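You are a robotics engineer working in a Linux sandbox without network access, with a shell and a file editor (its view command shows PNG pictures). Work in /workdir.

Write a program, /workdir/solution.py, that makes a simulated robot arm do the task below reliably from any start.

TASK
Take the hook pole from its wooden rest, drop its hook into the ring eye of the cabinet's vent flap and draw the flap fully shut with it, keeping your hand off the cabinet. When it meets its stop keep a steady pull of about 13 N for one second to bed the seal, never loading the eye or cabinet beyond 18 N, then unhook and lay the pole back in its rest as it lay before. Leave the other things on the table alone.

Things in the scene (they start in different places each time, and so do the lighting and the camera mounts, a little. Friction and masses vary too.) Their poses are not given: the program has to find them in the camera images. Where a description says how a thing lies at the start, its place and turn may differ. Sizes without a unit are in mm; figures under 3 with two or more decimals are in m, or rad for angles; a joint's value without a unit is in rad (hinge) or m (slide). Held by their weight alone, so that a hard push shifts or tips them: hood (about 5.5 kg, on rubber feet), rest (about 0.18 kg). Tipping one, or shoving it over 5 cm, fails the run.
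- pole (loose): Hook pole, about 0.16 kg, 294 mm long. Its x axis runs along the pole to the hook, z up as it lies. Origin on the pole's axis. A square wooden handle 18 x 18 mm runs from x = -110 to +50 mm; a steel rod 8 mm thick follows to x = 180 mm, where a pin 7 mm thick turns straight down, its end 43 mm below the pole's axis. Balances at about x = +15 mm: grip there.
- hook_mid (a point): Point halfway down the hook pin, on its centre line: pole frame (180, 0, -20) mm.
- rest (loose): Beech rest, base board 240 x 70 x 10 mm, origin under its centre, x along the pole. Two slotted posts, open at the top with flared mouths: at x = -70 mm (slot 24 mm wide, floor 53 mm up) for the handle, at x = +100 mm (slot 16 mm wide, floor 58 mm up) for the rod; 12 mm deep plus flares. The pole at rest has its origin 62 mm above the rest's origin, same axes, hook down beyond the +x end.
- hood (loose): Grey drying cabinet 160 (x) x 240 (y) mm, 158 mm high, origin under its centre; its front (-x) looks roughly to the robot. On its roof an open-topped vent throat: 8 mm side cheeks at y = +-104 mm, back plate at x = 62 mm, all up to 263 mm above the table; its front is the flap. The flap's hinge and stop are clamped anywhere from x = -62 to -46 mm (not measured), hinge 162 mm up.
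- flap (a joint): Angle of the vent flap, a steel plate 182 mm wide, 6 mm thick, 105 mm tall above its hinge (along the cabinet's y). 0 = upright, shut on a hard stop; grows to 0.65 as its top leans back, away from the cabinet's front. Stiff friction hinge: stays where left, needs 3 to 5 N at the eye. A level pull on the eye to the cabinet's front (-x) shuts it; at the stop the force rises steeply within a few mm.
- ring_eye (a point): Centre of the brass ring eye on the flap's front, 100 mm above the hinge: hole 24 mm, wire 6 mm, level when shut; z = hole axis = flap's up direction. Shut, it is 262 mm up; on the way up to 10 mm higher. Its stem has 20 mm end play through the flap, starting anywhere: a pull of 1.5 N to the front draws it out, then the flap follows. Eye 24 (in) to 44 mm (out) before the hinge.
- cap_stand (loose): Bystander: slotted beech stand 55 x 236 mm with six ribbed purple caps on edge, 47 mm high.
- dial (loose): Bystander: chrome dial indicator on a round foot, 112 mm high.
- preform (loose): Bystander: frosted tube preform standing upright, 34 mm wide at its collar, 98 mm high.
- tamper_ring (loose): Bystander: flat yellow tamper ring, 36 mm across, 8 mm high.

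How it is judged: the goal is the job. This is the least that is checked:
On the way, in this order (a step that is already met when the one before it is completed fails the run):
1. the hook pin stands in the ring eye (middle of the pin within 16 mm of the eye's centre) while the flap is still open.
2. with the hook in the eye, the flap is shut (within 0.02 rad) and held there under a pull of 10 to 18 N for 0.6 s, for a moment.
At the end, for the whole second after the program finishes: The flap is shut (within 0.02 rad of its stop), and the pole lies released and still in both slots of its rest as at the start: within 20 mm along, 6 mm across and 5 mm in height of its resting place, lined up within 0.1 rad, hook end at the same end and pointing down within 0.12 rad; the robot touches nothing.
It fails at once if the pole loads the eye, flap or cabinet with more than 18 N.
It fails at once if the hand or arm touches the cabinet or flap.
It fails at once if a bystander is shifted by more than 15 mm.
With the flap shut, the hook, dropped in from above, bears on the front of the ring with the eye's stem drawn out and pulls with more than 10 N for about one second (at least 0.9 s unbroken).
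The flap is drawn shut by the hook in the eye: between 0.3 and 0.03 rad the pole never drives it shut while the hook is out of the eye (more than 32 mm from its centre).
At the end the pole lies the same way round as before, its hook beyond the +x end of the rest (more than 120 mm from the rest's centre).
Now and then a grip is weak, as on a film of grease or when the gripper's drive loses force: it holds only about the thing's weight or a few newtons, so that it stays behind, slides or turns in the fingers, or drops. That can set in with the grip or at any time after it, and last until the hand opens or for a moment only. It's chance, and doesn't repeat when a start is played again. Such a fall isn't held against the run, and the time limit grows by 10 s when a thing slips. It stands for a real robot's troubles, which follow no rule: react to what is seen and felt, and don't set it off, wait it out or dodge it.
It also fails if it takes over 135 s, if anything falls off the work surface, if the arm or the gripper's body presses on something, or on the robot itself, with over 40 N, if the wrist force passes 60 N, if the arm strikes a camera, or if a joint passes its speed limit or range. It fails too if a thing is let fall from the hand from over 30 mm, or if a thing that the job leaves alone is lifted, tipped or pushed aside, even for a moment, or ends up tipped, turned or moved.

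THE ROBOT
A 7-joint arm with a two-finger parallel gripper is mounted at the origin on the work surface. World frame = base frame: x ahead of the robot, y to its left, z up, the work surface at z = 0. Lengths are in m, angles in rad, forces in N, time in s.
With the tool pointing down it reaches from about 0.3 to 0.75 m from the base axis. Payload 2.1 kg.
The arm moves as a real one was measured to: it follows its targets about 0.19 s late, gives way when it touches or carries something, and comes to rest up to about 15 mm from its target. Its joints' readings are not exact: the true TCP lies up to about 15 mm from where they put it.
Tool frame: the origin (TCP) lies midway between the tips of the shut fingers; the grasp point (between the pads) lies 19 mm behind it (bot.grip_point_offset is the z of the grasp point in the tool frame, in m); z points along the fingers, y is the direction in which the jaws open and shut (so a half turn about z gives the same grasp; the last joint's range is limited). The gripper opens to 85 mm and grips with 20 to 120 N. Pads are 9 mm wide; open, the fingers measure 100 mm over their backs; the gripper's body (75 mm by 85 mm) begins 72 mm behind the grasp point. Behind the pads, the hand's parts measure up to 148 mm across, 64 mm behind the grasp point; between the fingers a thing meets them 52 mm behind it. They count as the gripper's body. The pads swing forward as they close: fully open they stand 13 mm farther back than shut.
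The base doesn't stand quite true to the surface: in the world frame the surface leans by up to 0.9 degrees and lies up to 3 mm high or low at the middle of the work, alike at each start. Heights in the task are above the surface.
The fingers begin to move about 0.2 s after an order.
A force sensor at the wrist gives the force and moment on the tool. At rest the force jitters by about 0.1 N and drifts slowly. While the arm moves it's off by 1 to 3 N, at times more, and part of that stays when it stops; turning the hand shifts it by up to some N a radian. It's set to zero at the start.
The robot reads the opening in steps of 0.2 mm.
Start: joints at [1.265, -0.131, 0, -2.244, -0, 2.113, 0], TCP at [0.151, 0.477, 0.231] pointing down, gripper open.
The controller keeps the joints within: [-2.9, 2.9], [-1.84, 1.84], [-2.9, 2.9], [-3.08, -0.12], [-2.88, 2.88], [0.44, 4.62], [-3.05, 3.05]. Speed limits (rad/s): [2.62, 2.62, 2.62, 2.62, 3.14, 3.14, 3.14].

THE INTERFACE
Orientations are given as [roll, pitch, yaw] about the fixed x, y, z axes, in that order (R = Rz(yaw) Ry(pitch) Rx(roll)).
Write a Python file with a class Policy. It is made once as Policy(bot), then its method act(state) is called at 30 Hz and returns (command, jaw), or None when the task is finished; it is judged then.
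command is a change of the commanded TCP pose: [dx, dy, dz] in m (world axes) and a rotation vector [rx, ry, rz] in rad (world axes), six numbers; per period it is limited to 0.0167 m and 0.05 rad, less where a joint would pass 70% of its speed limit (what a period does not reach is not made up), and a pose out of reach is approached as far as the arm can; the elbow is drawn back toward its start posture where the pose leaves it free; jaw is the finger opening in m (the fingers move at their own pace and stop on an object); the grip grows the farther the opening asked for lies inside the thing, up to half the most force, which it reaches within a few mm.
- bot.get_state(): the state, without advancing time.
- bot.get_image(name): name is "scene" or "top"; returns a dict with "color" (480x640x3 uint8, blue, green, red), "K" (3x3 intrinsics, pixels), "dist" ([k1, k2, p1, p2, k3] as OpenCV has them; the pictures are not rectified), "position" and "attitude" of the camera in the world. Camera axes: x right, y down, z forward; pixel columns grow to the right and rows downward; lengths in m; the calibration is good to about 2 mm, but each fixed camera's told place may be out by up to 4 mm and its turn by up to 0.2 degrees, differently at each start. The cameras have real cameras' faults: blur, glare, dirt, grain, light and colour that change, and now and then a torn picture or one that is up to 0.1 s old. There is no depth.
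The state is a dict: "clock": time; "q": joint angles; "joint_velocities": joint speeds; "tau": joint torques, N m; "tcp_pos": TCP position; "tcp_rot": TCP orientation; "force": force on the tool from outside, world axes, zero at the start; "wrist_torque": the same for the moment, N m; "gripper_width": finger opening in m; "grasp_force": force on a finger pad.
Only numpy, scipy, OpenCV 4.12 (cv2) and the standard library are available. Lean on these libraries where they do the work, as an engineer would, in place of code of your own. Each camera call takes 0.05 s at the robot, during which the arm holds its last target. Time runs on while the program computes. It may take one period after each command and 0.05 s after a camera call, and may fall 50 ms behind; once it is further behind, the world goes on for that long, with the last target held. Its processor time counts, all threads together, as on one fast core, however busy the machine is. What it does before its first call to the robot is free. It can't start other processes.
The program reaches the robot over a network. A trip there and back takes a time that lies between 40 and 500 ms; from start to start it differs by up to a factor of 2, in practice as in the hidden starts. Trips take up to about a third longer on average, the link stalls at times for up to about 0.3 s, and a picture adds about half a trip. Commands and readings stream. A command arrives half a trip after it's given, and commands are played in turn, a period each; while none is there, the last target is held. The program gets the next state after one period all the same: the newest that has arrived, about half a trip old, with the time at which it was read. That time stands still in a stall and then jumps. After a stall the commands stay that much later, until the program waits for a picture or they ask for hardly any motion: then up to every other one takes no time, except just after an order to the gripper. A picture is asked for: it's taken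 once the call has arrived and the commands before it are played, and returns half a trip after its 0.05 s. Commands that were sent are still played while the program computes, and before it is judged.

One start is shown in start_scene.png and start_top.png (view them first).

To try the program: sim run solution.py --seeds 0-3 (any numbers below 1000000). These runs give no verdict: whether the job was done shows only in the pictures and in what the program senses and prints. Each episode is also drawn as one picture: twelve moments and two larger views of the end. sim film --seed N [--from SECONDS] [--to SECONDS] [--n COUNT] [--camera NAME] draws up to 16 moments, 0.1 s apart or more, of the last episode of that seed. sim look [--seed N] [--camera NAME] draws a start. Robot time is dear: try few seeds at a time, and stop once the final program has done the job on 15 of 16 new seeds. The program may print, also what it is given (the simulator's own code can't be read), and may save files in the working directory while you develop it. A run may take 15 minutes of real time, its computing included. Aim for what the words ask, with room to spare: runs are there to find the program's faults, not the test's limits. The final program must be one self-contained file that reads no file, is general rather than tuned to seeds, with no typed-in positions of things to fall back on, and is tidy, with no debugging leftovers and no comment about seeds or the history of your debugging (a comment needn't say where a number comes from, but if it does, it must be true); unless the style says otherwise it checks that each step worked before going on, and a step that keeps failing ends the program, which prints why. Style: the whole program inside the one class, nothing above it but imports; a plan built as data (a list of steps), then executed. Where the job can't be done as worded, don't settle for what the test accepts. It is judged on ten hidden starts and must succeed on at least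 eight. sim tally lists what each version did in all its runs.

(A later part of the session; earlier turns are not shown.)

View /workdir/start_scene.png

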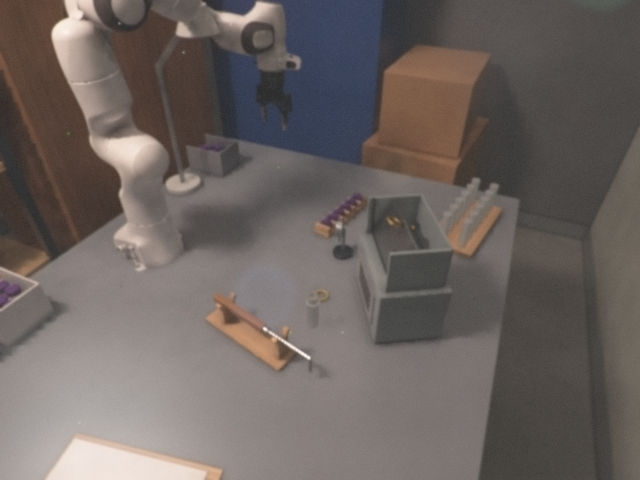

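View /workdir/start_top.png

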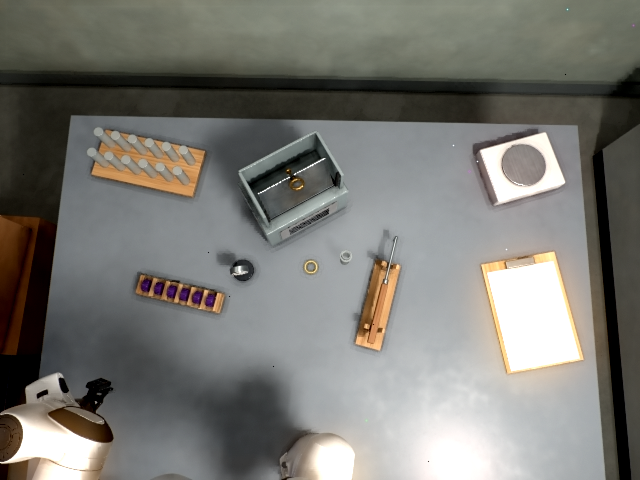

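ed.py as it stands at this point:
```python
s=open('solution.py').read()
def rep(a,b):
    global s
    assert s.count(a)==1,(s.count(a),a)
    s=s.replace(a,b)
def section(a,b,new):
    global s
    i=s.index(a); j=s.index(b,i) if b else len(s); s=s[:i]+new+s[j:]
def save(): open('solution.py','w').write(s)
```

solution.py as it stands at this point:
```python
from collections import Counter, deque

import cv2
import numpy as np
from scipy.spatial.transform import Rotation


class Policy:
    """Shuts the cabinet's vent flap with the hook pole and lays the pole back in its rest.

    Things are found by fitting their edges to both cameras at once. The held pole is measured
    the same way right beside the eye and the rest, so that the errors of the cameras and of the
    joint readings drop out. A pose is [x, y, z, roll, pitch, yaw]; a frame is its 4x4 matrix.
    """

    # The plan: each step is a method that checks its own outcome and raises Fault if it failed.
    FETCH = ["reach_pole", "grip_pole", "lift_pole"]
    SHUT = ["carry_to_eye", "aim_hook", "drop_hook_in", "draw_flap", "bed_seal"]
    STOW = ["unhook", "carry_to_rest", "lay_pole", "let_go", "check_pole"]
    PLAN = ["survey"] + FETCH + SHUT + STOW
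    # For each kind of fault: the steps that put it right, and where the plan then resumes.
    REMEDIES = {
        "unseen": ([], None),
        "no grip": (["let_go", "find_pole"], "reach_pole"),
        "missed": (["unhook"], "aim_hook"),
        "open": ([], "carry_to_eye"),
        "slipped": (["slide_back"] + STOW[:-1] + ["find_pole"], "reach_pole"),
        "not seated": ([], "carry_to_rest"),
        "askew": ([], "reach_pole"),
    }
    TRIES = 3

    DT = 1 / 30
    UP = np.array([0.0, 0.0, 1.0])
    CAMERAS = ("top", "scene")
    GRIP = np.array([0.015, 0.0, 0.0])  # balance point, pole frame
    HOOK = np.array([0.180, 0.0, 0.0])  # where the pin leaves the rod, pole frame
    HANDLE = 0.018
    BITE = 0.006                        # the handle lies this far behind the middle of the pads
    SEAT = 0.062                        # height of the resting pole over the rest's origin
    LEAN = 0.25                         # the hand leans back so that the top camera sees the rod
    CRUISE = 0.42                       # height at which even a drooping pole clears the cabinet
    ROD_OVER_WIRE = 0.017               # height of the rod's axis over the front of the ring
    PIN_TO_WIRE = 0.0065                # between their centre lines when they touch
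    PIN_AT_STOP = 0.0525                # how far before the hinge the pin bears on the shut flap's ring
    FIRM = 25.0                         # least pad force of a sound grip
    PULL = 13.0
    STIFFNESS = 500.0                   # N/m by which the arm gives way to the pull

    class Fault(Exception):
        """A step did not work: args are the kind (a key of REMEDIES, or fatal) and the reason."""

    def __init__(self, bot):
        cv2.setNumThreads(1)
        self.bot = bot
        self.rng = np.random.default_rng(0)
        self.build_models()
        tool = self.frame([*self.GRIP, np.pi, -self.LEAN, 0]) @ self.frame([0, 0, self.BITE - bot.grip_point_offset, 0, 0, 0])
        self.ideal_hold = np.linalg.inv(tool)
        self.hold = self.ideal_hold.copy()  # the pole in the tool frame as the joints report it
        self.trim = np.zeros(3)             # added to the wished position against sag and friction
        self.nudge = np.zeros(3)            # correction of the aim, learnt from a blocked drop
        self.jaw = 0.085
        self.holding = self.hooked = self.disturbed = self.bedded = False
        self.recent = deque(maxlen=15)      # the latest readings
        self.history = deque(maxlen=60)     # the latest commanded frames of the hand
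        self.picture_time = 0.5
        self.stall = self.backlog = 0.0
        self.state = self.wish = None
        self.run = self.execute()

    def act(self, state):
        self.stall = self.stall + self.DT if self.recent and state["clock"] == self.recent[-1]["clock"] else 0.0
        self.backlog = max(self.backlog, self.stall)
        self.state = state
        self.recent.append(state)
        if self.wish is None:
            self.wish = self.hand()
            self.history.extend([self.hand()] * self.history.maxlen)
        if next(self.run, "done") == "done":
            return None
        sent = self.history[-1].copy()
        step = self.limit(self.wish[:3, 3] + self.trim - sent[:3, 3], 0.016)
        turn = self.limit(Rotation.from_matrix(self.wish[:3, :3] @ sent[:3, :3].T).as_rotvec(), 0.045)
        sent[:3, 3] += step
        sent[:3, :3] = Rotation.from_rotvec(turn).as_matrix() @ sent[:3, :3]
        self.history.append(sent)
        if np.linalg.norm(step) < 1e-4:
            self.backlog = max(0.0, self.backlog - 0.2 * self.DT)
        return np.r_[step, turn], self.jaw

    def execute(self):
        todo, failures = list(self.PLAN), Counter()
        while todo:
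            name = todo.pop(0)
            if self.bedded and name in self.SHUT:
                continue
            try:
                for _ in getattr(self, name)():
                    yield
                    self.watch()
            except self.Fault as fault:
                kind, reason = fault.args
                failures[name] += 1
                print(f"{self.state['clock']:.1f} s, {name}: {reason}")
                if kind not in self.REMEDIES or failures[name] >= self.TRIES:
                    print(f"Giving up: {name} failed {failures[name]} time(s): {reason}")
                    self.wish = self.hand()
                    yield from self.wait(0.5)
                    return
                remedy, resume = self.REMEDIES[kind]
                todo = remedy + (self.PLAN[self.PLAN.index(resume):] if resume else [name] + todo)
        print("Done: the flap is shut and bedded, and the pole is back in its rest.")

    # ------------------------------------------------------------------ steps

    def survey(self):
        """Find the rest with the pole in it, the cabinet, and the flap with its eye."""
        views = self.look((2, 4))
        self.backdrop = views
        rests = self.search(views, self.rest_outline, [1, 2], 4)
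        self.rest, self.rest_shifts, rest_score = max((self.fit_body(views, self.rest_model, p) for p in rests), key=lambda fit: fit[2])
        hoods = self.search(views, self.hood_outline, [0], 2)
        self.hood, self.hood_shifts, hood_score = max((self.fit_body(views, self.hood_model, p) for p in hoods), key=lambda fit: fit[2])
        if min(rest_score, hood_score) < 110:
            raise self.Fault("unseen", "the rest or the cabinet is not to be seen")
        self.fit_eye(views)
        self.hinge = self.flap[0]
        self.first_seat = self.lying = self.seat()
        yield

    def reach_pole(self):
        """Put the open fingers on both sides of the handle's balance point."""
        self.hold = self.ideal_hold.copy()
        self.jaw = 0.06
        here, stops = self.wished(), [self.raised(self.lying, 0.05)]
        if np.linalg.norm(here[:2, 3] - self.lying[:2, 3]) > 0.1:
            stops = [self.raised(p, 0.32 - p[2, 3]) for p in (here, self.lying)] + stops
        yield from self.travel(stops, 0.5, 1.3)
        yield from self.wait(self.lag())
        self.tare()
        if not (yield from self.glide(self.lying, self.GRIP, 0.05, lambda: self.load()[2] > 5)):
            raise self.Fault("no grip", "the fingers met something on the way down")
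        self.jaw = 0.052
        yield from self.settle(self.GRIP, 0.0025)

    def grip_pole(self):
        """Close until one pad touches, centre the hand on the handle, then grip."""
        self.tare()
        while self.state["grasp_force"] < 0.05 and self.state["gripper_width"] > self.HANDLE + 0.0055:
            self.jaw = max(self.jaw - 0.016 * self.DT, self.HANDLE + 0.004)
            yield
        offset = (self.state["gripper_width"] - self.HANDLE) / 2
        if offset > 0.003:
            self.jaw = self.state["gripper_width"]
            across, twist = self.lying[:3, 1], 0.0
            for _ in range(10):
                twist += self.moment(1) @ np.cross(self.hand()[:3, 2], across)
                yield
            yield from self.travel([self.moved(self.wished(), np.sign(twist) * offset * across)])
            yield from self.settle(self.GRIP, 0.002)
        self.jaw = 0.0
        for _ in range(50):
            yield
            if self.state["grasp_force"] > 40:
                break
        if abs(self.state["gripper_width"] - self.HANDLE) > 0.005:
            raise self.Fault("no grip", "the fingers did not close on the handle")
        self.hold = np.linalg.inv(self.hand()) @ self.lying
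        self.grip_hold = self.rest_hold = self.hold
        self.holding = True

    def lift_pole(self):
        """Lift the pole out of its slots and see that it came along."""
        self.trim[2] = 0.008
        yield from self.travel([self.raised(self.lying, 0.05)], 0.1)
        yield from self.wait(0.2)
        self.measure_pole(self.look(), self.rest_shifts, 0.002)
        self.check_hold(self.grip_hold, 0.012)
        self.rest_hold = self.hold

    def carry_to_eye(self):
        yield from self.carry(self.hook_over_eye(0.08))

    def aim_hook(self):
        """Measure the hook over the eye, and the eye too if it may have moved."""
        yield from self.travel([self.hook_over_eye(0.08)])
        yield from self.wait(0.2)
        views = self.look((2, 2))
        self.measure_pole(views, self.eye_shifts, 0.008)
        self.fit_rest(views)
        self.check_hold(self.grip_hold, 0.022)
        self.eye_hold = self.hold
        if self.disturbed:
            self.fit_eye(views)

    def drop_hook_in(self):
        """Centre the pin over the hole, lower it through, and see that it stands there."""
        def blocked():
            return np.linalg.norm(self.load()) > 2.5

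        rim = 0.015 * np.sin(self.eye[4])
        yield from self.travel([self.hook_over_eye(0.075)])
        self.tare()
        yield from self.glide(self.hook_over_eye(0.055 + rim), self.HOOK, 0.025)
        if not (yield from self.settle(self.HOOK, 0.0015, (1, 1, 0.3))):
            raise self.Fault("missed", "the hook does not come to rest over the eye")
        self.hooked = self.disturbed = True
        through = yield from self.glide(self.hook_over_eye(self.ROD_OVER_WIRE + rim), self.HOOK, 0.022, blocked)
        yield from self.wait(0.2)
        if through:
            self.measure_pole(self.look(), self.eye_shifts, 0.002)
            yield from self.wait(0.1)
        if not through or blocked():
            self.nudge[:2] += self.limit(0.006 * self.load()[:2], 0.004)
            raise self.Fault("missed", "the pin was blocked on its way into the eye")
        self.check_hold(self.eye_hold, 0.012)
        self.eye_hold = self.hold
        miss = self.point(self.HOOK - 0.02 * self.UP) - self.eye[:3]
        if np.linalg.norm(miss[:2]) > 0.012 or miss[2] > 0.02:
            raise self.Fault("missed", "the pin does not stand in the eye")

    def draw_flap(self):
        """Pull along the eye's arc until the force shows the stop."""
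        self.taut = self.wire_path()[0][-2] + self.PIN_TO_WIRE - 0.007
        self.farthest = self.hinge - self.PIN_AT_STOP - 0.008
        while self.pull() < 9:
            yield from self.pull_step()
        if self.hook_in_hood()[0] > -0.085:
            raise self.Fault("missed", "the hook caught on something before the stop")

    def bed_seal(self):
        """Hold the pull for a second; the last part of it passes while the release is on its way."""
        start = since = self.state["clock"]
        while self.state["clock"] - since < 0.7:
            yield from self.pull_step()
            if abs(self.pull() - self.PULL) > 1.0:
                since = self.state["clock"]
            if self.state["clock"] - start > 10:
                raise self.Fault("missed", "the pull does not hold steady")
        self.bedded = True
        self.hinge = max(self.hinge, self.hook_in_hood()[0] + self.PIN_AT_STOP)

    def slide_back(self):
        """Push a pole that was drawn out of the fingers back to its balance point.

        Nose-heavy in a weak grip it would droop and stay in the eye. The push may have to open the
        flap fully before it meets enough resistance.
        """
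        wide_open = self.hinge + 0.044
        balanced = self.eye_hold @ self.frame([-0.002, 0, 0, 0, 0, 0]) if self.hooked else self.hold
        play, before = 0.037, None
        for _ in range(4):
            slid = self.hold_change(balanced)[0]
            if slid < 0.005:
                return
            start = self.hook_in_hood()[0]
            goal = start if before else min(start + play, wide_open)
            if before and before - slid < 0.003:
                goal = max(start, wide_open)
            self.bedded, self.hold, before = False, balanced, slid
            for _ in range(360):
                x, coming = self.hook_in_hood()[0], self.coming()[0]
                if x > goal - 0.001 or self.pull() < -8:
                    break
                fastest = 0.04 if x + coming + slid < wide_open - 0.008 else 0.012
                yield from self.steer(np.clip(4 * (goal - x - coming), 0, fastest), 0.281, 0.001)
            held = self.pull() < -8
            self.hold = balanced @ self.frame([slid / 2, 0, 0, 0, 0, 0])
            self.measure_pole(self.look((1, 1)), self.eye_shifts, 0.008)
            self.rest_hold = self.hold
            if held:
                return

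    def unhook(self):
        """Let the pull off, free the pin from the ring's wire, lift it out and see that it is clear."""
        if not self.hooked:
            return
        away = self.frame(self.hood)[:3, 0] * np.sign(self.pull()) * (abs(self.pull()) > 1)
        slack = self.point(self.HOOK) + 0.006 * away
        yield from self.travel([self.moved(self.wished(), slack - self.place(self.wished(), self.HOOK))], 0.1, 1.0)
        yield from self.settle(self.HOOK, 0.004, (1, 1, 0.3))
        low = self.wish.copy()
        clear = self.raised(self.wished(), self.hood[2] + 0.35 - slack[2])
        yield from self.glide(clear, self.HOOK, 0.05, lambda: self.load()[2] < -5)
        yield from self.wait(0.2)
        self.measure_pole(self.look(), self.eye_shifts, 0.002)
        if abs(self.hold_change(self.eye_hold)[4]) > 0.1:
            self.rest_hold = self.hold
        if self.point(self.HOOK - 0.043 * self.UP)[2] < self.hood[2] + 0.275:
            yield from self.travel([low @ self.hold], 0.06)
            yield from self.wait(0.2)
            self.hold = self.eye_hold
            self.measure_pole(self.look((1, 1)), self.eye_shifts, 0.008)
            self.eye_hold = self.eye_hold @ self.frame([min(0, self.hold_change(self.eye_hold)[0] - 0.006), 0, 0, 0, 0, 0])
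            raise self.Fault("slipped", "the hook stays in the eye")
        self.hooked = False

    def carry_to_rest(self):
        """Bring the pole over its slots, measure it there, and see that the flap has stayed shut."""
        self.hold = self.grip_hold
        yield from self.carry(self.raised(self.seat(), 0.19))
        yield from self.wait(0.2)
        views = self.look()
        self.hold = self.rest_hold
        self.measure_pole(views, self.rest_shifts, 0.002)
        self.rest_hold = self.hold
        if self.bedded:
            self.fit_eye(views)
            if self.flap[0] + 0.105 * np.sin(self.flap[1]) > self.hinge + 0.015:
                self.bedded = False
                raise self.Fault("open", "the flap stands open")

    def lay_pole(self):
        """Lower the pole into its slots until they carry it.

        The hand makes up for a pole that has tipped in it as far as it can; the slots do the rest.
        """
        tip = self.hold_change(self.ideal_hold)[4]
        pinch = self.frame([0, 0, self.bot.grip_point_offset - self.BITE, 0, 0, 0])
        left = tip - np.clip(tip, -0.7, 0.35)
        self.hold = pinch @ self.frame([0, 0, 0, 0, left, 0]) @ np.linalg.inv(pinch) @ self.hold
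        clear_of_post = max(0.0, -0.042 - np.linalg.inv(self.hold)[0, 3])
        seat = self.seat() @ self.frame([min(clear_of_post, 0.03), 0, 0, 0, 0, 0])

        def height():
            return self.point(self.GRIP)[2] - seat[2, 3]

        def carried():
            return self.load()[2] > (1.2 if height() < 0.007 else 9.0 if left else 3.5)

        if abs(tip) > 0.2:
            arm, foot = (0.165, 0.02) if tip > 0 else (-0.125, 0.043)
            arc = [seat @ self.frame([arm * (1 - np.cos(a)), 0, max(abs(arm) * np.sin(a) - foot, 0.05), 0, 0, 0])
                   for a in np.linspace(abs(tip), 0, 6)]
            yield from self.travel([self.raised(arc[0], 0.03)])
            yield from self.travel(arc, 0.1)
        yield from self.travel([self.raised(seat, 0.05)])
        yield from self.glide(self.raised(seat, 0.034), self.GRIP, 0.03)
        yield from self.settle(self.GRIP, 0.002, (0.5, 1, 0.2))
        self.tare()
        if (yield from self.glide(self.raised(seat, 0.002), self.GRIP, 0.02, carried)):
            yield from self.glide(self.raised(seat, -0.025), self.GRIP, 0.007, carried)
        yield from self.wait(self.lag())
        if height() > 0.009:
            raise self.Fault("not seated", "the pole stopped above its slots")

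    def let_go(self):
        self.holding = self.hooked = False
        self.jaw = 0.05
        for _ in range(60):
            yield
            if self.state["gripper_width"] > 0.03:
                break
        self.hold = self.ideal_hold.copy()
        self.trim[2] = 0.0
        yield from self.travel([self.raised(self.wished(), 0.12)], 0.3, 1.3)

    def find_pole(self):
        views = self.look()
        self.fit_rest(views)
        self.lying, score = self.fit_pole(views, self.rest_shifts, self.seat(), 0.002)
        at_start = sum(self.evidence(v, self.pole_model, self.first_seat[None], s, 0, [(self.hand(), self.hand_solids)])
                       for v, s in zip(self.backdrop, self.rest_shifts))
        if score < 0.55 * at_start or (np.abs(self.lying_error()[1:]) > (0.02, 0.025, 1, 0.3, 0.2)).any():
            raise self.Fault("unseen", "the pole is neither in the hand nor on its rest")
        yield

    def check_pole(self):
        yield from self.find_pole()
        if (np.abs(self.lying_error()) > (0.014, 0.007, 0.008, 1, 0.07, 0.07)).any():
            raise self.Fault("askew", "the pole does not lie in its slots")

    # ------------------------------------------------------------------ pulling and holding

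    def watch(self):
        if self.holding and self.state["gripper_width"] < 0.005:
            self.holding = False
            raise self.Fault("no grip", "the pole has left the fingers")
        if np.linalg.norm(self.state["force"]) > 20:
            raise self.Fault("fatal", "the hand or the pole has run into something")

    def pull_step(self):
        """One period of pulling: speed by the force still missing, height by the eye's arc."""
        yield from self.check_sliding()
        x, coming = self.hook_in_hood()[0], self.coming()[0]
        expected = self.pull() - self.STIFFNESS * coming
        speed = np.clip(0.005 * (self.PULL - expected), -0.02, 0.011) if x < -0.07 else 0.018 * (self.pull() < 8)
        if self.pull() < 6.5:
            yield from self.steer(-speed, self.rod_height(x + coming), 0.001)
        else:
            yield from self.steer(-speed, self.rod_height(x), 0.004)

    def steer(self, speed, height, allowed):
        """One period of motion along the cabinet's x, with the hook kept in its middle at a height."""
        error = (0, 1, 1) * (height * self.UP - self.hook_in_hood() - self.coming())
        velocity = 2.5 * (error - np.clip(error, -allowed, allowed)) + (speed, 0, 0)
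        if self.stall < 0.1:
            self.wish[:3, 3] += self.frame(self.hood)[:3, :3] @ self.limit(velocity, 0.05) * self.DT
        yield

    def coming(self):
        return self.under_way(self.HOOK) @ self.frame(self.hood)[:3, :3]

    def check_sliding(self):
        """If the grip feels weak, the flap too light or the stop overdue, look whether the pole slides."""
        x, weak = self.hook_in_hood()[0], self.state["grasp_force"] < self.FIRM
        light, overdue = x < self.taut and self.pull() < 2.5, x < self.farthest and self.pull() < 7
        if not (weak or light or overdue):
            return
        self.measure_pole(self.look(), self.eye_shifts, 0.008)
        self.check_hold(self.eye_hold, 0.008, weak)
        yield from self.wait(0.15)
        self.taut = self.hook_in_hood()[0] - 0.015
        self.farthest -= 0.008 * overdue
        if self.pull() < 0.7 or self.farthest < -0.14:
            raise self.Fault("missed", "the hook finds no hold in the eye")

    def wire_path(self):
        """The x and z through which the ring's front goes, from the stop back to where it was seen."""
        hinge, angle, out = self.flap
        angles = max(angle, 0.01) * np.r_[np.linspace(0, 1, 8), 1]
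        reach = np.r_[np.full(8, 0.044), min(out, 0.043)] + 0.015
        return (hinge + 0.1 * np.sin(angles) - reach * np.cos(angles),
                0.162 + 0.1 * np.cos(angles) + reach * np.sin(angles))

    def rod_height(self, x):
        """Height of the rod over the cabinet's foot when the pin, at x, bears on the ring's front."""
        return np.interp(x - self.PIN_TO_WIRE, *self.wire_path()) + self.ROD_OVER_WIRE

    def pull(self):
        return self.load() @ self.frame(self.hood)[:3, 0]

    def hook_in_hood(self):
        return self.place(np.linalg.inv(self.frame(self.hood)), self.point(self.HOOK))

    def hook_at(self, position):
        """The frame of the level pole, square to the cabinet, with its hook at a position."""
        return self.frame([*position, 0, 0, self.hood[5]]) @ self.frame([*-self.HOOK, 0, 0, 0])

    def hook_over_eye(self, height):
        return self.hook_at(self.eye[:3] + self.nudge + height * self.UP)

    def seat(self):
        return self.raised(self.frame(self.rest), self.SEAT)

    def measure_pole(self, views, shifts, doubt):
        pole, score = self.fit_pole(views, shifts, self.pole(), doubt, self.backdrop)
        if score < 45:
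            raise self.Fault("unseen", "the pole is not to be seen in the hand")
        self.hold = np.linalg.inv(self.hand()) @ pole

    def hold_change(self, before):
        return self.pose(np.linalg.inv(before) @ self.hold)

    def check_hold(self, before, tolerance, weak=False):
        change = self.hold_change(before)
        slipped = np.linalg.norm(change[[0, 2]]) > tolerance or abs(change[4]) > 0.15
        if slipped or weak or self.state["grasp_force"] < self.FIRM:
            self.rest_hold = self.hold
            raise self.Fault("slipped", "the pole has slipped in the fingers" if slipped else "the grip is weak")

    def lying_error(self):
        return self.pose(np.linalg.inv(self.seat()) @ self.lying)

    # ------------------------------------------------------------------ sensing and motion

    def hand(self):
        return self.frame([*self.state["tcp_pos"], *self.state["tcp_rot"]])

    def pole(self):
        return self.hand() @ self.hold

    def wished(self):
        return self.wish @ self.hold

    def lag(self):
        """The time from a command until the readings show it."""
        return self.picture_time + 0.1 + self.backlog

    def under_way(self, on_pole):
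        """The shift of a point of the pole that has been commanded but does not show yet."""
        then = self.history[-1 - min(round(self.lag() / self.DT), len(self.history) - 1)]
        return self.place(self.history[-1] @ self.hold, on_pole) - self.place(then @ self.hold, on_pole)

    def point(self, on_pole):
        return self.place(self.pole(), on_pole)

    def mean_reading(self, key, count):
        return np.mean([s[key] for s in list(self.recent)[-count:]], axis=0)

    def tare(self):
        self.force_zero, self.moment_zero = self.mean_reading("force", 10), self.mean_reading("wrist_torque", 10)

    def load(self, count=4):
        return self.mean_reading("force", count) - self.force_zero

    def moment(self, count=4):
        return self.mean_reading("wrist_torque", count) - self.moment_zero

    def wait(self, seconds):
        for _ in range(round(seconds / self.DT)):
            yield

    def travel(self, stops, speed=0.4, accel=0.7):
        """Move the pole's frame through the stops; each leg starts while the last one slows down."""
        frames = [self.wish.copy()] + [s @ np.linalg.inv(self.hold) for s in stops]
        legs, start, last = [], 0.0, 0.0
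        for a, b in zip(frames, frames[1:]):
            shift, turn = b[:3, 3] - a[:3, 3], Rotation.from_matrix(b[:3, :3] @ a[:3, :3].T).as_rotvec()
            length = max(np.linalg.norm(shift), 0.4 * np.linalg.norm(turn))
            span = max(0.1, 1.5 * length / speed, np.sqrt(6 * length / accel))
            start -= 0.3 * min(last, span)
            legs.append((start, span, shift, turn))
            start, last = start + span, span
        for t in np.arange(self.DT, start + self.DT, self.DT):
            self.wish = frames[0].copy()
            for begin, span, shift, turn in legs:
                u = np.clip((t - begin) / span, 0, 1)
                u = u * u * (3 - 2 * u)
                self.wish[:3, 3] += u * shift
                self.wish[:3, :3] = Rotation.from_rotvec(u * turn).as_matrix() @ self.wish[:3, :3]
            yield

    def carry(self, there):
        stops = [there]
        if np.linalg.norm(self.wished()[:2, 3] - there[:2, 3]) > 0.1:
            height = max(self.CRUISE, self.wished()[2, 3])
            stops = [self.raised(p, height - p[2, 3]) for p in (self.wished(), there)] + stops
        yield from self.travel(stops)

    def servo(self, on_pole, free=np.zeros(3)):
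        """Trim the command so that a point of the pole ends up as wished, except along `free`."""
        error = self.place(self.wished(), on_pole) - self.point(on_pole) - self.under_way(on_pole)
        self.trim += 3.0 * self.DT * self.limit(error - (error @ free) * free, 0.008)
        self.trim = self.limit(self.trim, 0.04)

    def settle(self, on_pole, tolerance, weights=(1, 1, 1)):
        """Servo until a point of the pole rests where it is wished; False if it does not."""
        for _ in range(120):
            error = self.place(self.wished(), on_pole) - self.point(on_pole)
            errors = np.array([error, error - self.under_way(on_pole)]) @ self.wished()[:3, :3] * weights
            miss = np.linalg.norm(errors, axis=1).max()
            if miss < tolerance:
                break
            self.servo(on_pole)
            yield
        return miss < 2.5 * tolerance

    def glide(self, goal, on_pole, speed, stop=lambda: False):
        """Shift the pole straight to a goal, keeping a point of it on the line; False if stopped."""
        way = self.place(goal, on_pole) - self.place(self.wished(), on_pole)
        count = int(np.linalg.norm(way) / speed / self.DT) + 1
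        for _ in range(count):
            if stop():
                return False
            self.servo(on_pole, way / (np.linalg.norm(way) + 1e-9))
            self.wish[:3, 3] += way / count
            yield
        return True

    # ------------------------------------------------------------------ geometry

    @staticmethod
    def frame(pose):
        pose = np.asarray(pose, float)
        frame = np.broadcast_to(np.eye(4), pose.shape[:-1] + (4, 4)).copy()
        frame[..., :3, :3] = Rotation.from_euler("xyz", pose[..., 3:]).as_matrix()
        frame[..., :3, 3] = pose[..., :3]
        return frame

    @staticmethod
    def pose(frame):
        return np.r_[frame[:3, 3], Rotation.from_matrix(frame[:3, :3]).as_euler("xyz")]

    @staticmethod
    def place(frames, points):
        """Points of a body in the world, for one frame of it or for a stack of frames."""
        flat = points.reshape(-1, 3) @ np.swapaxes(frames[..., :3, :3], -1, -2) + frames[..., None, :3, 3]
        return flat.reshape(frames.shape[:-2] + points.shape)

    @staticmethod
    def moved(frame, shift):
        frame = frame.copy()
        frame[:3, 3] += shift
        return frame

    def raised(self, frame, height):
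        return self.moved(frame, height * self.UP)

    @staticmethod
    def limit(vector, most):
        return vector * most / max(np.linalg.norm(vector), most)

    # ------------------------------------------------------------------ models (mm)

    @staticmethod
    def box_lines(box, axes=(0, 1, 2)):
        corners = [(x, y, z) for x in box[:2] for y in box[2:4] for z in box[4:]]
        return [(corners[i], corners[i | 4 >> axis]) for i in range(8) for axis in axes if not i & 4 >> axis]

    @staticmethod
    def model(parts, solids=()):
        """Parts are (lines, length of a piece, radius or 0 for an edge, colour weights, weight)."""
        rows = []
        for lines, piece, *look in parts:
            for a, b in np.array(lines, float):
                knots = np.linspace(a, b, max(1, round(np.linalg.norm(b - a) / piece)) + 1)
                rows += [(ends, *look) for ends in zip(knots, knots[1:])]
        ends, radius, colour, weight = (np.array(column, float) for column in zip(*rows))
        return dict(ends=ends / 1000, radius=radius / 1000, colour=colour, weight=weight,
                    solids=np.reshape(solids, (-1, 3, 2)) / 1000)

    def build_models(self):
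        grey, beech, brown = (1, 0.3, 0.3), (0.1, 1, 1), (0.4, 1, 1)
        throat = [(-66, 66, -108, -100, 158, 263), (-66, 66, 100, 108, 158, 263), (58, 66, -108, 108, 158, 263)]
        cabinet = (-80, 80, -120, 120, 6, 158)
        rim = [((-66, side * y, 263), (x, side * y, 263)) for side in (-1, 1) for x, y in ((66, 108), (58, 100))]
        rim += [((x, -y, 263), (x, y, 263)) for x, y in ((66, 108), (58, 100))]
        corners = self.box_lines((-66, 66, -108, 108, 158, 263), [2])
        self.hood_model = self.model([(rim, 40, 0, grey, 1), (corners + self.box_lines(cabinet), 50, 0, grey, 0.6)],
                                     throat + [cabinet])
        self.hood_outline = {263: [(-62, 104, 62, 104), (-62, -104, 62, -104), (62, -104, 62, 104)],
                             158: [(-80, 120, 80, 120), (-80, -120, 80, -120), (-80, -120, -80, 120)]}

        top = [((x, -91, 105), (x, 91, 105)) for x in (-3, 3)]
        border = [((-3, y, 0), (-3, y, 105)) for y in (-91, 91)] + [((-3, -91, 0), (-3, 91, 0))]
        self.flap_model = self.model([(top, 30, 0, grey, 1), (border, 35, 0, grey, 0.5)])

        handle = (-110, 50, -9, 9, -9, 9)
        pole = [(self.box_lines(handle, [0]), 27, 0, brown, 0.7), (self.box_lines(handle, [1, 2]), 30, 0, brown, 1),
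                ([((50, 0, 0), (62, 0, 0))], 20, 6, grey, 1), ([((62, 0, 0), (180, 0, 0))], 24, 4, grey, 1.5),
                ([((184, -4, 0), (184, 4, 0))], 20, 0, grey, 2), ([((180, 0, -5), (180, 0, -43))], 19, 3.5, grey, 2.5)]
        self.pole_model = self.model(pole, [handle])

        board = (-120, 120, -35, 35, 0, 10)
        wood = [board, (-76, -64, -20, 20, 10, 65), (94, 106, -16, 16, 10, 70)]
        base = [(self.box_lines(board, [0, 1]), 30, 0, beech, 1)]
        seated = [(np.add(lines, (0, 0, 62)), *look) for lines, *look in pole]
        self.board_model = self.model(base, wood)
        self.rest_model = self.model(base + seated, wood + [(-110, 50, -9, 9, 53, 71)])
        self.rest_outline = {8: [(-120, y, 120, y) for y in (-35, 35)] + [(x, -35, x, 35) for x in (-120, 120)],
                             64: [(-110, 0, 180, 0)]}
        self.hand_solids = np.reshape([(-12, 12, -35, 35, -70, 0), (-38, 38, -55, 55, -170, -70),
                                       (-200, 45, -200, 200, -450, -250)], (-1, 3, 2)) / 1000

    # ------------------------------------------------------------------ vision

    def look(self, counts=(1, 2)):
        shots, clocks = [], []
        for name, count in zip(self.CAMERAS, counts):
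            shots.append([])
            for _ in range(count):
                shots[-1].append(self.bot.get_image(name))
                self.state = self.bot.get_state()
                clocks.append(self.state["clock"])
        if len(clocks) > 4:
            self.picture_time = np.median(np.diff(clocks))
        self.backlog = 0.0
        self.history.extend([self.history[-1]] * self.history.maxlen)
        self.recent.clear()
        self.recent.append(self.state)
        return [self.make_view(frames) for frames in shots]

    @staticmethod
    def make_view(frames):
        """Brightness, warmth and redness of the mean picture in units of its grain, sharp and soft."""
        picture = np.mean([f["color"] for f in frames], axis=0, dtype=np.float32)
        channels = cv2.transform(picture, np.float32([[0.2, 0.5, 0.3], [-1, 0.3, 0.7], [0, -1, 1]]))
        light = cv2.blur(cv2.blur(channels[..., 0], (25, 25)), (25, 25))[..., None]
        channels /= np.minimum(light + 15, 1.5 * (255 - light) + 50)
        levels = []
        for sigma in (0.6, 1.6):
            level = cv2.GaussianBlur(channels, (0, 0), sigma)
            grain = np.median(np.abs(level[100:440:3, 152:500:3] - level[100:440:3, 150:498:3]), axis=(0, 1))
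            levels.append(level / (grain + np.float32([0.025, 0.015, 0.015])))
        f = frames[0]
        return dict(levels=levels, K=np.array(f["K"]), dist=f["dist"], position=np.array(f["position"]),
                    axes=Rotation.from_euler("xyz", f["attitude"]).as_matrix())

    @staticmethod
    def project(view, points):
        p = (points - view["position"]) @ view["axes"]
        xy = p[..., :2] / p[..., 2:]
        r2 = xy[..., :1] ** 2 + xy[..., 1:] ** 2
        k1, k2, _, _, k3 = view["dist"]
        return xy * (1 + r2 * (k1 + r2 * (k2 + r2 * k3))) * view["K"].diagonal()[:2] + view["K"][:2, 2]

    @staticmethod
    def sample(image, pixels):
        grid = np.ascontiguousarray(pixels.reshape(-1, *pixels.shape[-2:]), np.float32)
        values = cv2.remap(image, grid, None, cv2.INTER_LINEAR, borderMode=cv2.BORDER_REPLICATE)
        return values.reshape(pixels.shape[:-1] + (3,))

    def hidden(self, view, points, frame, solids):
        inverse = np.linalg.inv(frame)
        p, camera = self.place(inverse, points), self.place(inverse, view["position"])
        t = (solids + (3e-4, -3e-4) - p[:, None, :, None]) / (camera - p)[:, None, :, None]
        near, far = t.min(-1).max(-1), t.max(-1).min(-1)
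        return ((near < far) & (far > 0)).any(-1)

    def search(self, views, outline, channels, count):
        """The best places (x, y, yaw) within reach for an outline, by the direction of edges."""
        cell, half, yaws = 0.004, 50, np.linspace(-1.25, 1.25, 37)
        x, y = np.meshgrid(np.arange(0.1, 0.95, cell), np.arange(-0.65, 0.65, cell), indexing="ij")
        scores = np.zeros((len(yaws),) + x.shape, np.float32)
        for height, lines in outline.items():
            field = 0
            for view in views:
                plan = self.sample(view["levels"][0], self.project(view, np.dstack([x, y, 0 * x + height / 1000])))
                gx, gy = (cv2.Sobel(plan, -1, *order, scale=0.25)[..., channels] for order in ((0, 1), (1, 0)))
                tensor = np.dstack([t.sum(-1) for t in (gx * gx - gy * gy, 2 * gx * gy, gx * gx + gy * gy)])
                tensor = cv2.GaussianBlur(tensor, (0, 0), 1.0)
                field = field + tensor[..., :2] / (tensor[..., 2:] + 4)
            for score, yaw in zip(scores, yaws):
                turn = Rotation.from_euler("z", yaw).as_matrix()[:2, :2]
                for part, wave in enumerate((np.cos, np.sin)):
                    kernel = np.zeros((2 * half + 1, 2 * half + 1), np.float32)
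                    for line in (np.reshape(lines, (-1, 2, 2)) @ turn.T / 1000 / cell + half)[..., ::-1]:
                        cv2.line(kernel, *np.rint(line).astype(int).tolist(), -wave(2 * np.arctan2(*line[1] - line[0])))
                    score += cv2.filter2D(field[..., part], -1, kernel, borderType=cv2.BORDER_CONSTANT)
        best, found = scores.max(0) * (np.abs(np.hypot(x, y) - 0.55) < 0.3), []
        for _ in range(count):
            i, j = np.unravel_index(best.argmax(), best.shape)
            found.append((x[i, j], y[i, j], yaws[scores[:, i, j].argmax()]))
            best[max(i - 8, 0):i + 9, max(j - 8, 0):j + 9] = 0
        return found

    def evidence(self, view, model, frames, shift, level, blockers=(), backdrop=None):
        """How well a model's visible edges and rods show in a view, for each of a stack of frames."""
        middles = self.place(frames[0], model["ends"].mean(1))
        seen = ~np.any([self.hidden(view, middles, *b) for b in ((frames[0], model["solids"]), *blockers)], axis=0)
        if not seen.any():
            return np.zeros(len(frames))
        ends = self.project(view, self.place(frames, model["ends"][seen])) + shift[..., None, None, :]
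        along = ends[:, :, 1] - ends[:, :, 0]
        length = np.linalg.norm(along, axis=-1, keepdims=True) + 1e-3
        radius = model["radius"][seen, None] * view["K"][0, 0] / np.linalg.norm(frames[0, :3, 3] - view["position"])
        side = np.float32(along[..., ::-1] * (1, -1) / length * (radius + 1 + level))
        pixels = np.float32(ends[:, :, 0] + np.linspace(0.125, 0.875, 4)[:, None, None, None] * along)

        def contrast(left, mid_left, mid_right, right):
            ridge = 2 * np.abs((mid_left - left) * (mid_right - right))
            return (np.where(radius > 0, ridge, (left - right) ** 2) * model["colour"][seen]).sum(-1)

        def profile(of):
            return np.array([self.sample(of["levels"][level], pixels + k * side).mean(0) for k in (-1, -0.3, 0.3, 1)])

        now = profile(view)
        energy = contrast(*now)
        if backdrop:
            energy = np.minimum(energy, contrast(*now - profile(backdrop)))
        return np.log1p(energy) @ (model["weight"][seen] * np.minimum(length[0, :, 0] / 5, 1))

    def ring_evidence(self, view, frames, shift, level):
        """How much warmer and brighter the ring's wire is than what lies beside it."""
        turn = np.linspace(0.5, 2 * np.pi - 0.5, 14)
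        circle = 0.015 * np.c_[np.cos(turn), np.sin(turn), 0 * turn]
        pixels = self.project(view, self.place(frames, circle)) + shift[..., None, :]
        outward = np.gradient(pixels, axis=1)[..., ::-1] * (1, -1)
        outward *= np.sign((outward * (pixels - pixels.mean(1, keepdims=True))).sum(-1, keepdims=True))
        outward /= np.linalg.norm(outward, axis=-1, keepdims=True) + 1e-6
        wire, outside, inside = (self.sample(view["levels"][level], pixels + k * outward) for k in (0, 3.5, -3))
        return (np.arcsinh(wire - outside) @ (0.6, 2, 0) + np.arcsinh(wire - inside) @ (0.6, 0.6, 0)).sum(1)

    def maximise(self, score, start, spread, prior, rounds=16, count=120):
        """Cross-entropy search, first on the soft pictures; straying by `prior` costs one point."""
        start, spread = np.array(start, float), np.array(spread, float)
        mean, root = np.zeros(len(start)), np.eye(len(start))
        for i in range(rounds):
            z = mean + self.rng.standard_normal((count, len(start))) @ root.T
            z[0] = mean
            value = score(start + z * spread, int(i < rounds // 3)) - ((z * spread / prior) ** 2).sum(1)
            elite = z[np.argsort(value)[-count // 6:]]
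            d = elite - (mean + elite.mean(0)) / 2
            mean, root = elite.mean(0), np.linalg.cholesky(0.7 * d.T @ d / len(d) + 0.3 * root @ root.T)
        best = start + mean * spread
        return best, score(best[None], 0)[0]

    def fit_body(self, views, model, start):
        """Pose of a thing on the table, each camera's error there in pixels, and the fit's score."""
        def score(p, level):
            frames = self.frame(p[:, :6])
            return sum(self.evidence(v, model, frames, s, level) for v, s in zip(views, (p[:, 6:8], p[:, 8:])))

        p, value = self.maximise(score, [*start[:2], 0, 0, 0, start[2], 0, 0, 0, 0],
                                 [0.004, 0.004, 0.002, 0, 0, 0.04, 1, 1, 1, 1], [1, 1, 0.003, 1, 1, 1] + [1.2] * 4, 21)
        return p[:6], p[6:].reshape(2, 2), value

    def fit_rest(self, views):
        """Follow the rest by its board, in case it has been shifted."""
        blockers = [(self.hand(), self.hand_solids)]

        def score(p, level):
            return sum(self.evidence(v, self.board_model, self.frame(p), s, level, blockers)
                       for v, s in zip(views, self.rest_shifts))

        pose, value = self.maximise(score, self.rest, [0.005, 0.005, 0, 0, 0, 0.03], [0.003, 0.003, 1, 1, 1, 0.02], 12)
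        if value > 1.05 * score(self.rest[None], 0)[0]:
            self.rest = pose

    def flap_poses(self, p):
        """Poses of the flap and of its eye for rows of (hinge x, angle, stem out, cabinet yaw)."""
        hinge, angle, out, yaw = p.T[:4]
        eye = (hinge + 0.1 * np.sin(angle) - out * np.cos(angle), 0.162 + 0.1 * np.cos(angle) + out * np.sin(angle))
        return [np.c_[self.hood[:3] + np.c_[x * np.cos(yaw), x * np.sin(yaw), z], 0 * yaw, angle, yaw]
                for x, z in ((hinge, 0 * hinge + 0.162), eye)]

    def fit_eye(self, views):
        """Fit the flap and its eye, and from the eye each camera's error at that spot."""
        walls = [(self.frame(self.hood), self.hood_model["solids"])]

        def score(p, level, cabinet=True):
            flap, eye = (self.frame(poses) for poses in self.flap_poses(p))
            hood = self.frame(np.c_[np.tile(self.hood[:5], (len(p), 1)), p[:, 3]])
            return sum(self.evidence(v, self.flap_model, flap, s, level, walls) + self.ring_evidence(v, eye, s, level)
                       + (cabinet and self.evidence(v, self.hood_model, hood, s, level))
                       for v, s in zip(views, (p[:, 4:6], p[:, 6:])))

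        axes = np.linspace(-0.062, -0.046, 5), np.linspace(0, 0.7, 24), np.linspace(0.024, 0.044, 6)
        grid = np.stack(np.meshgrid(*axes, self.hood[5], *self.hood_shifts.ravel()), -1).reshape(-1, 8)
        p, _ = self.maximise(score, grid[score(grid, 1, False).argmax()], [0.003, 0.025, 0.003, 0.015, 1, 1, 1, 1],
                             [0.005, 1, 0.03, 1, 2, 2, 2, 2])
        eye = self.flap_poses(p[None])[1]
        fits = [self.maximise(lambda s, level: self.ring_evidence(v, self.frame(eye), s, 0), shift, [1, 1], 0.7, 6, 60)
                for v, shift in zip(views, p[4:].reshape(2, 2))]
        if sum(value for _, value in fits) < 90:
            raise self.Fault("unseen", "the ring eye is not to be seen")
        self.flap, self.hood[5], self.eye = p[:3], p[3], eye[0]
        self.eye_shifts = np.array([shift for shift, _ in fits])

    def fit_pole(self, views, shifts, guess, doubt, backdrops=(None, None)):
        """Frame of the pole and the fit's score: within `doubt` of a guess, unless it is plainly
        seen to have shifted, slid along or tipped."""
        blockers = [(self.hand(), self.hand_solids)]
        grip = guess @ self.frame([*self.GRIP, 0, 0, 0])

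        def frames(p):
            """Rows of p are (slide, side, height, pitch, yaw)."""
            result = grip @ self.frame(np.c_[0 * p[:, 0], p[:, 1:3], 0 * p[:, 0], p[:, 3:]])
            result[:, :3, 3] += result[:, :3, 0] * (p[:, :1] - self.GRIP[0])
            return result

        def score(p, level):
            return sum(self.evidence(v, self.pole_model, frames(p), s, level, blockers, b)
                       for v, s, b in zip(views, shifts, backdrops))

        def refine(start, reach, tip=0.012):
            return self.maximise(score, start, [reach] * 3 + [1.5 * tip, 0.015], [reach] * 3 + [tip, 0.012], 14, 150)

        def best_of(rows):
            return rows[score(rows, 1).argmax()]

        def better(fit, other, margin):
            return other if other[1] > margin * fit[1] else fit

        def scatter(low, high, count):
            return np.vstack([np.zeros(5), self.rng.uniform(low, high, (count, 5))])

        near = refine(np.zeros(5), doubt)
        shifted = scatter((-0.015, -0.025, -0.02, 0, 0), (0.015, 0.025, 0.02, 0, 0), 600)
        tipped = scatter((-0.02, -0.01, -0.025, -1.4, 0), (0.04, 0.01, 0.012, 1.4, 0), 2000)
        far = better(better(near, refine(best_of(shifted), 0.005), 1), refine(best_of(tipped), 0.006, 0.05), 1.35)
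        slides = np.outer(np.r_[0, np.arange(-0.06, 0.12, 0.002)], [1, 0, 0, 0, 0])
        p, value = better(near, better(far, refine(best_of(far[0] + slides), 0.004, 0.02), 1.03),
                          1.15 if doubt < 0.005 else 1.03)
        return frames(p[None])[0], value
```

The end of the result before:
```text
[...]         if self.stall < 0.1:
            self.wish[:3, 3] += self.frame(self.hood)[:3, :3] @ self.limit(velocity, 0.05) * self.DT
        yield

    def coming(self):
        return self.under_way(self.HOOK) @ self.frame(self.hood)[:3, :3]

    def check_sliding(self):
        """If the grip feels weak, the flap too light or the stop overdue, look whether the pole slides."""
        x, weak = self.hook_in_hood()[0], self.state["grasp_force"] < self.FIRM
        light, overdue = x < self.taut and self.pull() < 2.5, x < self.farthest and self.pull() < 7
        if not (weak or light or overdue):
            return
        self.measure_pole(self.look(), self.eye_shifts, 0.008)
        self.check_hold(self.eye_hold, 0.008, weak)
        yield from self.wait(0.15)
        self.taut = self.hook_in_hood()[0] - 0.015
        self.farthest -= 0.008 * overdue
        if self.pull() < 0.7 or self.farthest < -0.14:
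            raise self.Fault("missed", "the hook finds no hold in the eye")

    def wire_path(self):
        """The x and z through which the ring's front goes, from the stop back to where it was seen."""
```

```bash
cd /workdir; python3 - <<'E'
from ed import *
import ed
section("    DT = 1 / 30","    class Fault",'''    DT = 1 / 30
    UP = np.array([0.0, 0.0, 1.0])
    CAMERAS = ("top", "scene")
    GRIP = np.array([0.015, 0.0, 0.0])          # balance point, pole frame
    HOOK = np.array([0.180, 0.0, 0.0])          # where the pin leaves the rod
    PIN_MID = np.array([0.180, 0.0, -0.020])
    PIN_END = np.array([0.180, 0.0, -0.043])
    HANDLE = 0.018
    BITE = 0.006            # the handle is held this far behind the grasp point
    SEAT = 0.062            # height of the resting pole over the rest's origin
    LEAN = 0.25             # the hand leans back so that the top camera sees the rod
    CRUISE = 0.42           # height of the carried pole, with room for it to droop
    ROD_OVER_WIRE = 0.017   # height of the rod's axis over the front of the ring
    PIN_TO_WIRE = 0.0065    # between their centre lines when they touch
    PIN_AT_STOP = 0.0525    # how far before the hinge the pin bears on the shut flap's ring
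    FIRM = 25.0             # least pad force of a sound grip
    PULL = 13.0
    STIFFNESS = 500.0       # N/m by which the arm gives way to the pull
    SURE, UNSURE = 0.002, 0.008  # doubt about the pole's place, if known at this spot or not

''')
section("        tool = self.frame","        self.run = self.execute()",'''        # A hold is the pole's frame in the tool frame as the joints report it, so it depends on the spot.
        tool = self.frame([*self.GRIP, np.pi, -self.LEAN, 0]) @ self.along(self.BITE - bot.grip_point_offset, 2)
        self.ideal_hold = np.linalg.inv(tool)
        self.hold = self.grip_hold = self.rest_hold = self.eye_hold = self.ideal_hold
        self.holding = self.hooked = self.disturbed = self.bedded = False
        self.nudge = np.zeros(3)            # correction of the aim, learnt from a blocked drop

        self.state = None
        self.wish = None                    # where the hand should be
        self.trim = np.zeros(3)             # added to the wish against sag and friction
        self.jaw = 0.085
        self.recent = deque(maxlen=15)      # the latest readings
        self.history = deque(maxlen=60)     # the latest commanded frames of the hand
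        self.picture_time = 0.5             # with the stalls, the measure of the link's delay
        self.stall = self.backlog = 0.0
''')
ed.s=ed.s.replace("self.ideal_hold.copy()","self.ideal_hold").replace("_shifts, 0.002)","_shifts, self.SURE)").replace("_shifts, 0.008)","_shifts, self.UNSURE)")
rep("self.seat(), 0.002)\n        at_start","self.seat(), self.SURE)\n        at_start")
rep("1.15 if doubt < 0.005 else 1.03)","1.15 if doubt == self.SURE else 1.03)")
section("        rests = self.search","        if min(rest_score",'''        rests = self.search(views, self.rest_outline, [1, 2], 4)
        hoods = self.search(views, self.hood_outline, [0], 2)
        self.rest, self.rest_shifts, rest_score = self.fit_body(views, self.rest_model, rests)
        self.hood, self.hood_shifts, hood_score = self.fit_body(views, self.hood_model, hoods)
''')
section("    def fit_body","    def fit_rest",'''    def fit_body(self, views, model, places):
        """Pose of a thing near the best of some places, each camera's error there in pixels, and the score."""
        def score(p, level):
            frames = self.frame(p[:, :6])
            return sum(self.evidence(v, model, frames, s, level) for v, s in zip(views, (p[:, 6:8], p[:, 8:])))

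        spread, prior = [0.004, 0.004, 0.002, 0, 0, 0.04] + [1] * 4, [1, 1, 0.003, 1, 1, 1] + [1.2] * 4
        fits = [self.maximise(score, [x, y, 0, 0, 0, yaw] + [0] * 4, spread, prior, 21) for x, y, yaw in places]
        p, value = max(fits, key=lambda fit: fit[1])
        return p[:6], p[6:].reshape(2, 2), value

''')
rep('''        while self.state["grasp_force"] < 0.05 and self.state["gripper_width"] > self.HANDLE + 0.0055:
''','''        for _ in range(120):
            if self.state["grasp_force"] > 0.05 or self.state["gripper_width"] < self.HANDLE + 0.0055:
                break
''')
rep("self.check_hold(self.grip_hold, 0.022)","self.check_hold(self.grip_hold, 0.03)")
rep("self.point(self.HOOK - 0.02 * self.UP)","self.point(self.PIN_MID)")
rep("self.point(self.HOOK - 0.043 * self.UP)","self.point(self.PIN_END)")
rep("if x < -0.07 else 0.018 * (self.pull() < 8)","if x < -0.07 else 0.018")
rep('''        """One period of pulling: speed by the force still missing, height by the eye's arc."""''','''        """One period of pulling along the eye's arc.

        Where the stop may be near, the speed follows the force that would still be missing if the
        commands under way met the stop.
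        """''')
rep('''        self.taut = self.wire_path()[0][-2] + self.PIN_TO_WIRE - 0.007
        self.farthest = self.hinge - self.PIN_AT_STOP - 0.008
''','''        self.taut = self.wire_path()[0][-2] + self.PIN_TO_WIRE - 0.007  # by here the flap should be felt
        self.farthest = self.hinge - self.PIN_AT_STOP - 0.008           # and by here the stop
''')
rep('''        self.bedded = True
''','''        self.bedded = True
        x, y, z = 1000 * self.hook_in_hood()
        print(f"Seal bedded at {self.pull():.1f} N, hook at ({x:.0f}, {y:.0f}, {z:.0f}) mm in the cabinet's frame.")
''')
section("        wide_open = self.hinge","    def carry_to_rest",'''        if not self.hooked:
            return
        wide_open, play = self.hinge + 0.044, 0.037  # the pin's x at the open flap; its play in hole and stem
        balanced, before = self.eye_hold @ self.along(-0.002), None
        for _ in range(4):
            slid, goal = self.hold_change(balanced)[0], self.hook_in_hood()[0]
            if slid < 0.005:
                return
            if before is None:
                goal = min(goal + play, wide_open)
            elif before - slid < 0.003:
                goal = max(goal, wide_open)
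            self.bedded, self.hold, before = False, balanced, slid
            for _ in range(360):
                x, coming, grip_holds = self.hook_in_hood()[0], self.coming()[0], self.pull() < -8
                if x > goal - 0.001 or grip_holds:
                    break
                fastest = 0.04 if x + coming + slid < wide_open - 0.008 else 0.012
                yield from self.steer(np.clip(4 * (goal - x - coming), 0, fastest), 0.281, 0.001)
            self.hold = balanced @ self.along(slid / 2)
            self.measure_pole(self.look((1, 1)), self.eye_shifts, self.UNSURE)
            self.rest_hold = self.hold
            if grip_holds:
                return

    def unhook(self):
        """Let the pull off, free the pin from the ring's wire, lift it out and see that it is clear."""
        if not self.hooked:
            return
        away = self.frame(self.hood)[:3, 0] * np.sign(self.pull()) * (abs(self.pull()) > 1)
        slack = self.point(self.HOOK) + 0.006 * away
        yield from self.travel([self.moved(self.wished(), slack - self.place(self.wished(), self.HOOK))], 0.1, 1.0)
        yield from self.settle(self.HOOK, 0.004, (1, 1, 0.3))
        low, clear = self.wish.copy(), self.raised(self.wished(), self.hood[2] + 0.35 - slack[2])
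        yield from self.glide(clear, self.HOOK, 0.05, lambda: self.load()[2] < -5)
        yield from self.wait(0.2)
        self.measure_pole(self.look(), self.eye_shifts, self.SURE)
        if abs(self.hold_change(self.eye_hold)[4]) > 0.1:
            self.rest_hold = self.hold
        if self.point(self.PIN_END)[2] > self.hood[2] + 0.275:
            self.hooked = False
            return
        # The pole drooped: level it again, and take its balance point to lie farther toward the hook.
        yield from self.travel([low @ self.hold], 0.06)
        yield from self.wait(0.2)
        self.hold = self.eye_hold
        self.measure_pole(self.look((1, 1)), self.eye_shifts, self.UNSURE)
        self.eye_hold = self.eye_hold @ self.along(min(0, self.hold_change(self.eye_hold)[0] - 0.006))
        raise self.Fault("slipped", "the hook stays in the eye")

''')
rep("self.frame([0, 0, self.bot.grip_point_offset - self.BITE, 0, 0, 0])","self.along(self.bot.grip_point_offset - self.BITE, 2)")
rep("self.frame([min(clear_of_post, 0.03), 0, 0, 0, 0, 0])","self.along(min(clear_of_post, 0.03))")
rep("self.frame([*-self.HOOK, 0, 0, 0])","self.along(-self.HOOK[0])")
rep("guess @ self.frame([*self.GRIP, 0, 0, 0])","guess @ self.along(self.GRIP[0])")
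rep("        if abs(tip) > 0.2:\n","        if abs(tip) > 0.2:  # come down on an arc about the low end, which has to land beyond its post\n")
rep("    def let_go(self):\n","    def let_go(self):\n        \"\"\"Open the fingers and lift the hand away.\"\"\"\n")
rep('''                break
        self.hold = self.ideal_hold
''','''                break
        else:
            raise self.Fault("no grip", "the fingers do not open")
        self.hold = self.ideal_hold
''')
rep("    def find_pole(self):\n","    def find_pole(self):\n        \"\"\"See how the pole lies on its rest; it should show about as well as at the start.\"\"\"\n")
rep("        at_start = sum(self.evidence(v, self.pole_model, self.first_seat[None], s, 0, [(self.hand(), self.hand_solids)])","        blockers = [(self.hand(), self.hand_solids)]\n        at_start = sum(self.evidence(v, self.pole_model, self.first_seat[None], s, 0, blockers)")
rep('''"the pole does not lie in its slots")
''','''"the pole does not lie in its slots")
        print("Pole laid back ({:.0f}, {:.0f}, {:.0f}) mm from its resting place.".format(*1000 * self.lying_error()))
''')
rep("    def watch(self):\n","    def watch(self):\n        \"\"\"Checks made in every period.\"\"\"\n")
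rep("    def coming(self):\n","    def coming(self):\n        \"\"\"The hook's motion that is under way, in the cabinet's axes.\"\"\"\n")
rep("    def carry(self, there):\n","    def carry(self, there):\n        \"\"\"Travel with the pole, at cruising height if the way is long.\"\"\"\n")
rep('''    @staticmethod
    def pose(frame):''','''    def along(self, length, axis=0):
        return self.frame(length * np.eye(6)[axis])

    @staticmethod
    def pose(frame):''')
rep('''        p, value = better(near, better(far, refine(best_of(far[0] + slides), 0.004, 0.02), 1.03),
                          1.15''','''        far = better(far, refine(best_of(far[0] + slides), 0.004, 0.02), 1.03)
        p, value = better(near, far, 1.15''')
rep('''                        cv2.line(kernel, *np.rint(line).astype(int).tolist(), -wave(2 * np.arctan2(*line[1] - line[0])))''','''                        angle = np.arctan2(*line[1] - line[0])
                        cv2.line(kernel, *np.rint(line).astype(int).tolist(), -wave(2 * angle))''')
rep('''        pose, value = self.maximise(score, self.rest, [0.005, 0.005, 0, 0, 0, 0.03], [0.003, 0.003, 1, 1, 1, 0.02], 12)''','''        spread, prior = [0.005, 0.005, 0, 0, 0, 0.03], [0.003, 0.003, 1, 1, 1, 0.02]
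        pose, value = self.maximise(score, self.rest, spread, prior, 12)''')
save()
E
awk 'length>120{print FILENAME": "FNR}' solution.py; wc -l solution.py; sim run solution.py --seeds 1000-1007 | grep -v "printed"
```

```text
897 solution.py
seed 1000: ran (62.16 s, 4.29 s of it while the program computed)
  peaks (forces smoothed over 0.04 s; joint_speed as a share of its limit): {'wrist_N': 13.85, 'joint_speed': 0.41}
    Seal bedded at 12.6 N, hook at (-109, -2, 283) mm in the cabinet's frame.
    Pole laid back (0, 1, 0) mm from its resting place.
    Done: the flap is shut and bedded, and the pole is back in its rest.
seed 1001: ran (71.57 s, 3.09 s of it while the program computed)
  peaks (forces smoothed over 0.04 s; joint_speed as a share of its limit): {'wrist_N': 13.24, 'joint_speed': 0.57}
    Seal bedded at 12.6 N, hook at (-117, -1, 286) mm in the cabinet's frame.
    Pole laid back (2, -0, -1) mm from its resting place.
    Done: the flap is shut and bedded, and the pole is back in its rest.
seed 1002: ran (57.29 s, 4.58 s of it while the program computed)
  peaks (forces smoothed over 0.04 s; joint_speed as a share of its limit): {'wrist_N': 14.13, 'joint_speed': 0.35}
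    Seal bedded at 13.0 N, hook at (-113, -0, 284) mm in the cabinet's frame.
    Pole laid back (-3, -2, -1) mm from its resting place.
    Done: the flap is shut and bedded, and the pole is back in its rest.
seed 1003: ran (63.91 s, 3.93 s of it while the program computed)
  peaks (forces smoothed over 0.04 s; joint_speed as a share of its limit): {'wrist_N': 12.54, 'joint_speed': 0.37}
    Seal bedded at 12.6 N, hook at (-105, -1, 286) mm in the cabinet's frame.
    Pole laid back (-1, -1, -1) mm from its resting place.
    Done: the flap is shut and bedded, and the pole is back in its rest.
seed 1004: ran (57.58 s, 3.62 s of it while the program computed)
  peaks (forces smoothed over 0.04 s; joint_speed as a share of its limit): {'wrist_N': 13.22, 'joint_speed': 0.4}
    Seal bedded at 12.7 N, hook at (-107, -2, 286) mm in the cabinet's frame.
    Pole laid back (0, 1, -1) mm from its resting place.
    Done: the flap is shut and bedded, and the pole is back in its rest.
seed 1005: ran (55.88 s, 3.9 s of it while the program computed)
  peaks (forces smoothed over 0.04 s; joint_speed as a share of its limit): {'wrist_N': 13.29, 'joint_speed': 0.58}
    Seal bedded at 12.4 N, hook at (-104, -1, 286) mm in the cabinet's frame.
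    Pole laid back (-1, 1, 0) mm from its resting place.
    Done: the flap is shut and bedded, and the pole is back in its rest.
seed 1006: ran (56.26 s, 3.45 s of it while the program computed)
  peaks (forces smoothed over 0.04 s; joint_speed as a share of its limit): {'wrist_N': 12.82, 'joint_speed': 0.39}
    Seal bedded at 12.3 N, hook at (-110, -0, 286) mm in the cabinet's frame.
    Pole laid back (0, 1, 1) mm from its resting place.
    Done: the flap is shut and bedded, and the pole is back in its rest.
seed 1007: ran (58.09 s, 3.7 s of it while the program computed)
  peaks (forces smoothed over 0.04 s; joint_speed as a share of its limit): {'wrist_N': 12.89, 'joint_speed': 0.38}
    Seal bedded at 12.2 N, hook at (-108, -1, 287) mm in the cabinet's frame.
    Pole laid back (-2, 3, 0) mm from its resting place.
    Done: the flap is shut and bedded, and the pole is back in its rest.
seed 1000 drawn, picture: /workdir/pics/film_51_1000.png
seed 1001 drawn, picture: /workdir/pics/film_51_1001.png
seed 1002 drawn, picture: /workdir/pics/film_51_1002.png
seed 1003 drawn, picture: /workdir/pics/film_51_1003.png
seed 1004 drawn, picture: /workdir/pics/film_51_1004.png
seed 1005 drawn, picture: /workdir/pics/film_51_1005.png
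seed 1006 drawn, picture: /workdir/pics/film_51_1006.png
seed 1007 drawn, picture: /workdir/pics/film_51_1007.png
8 run
```

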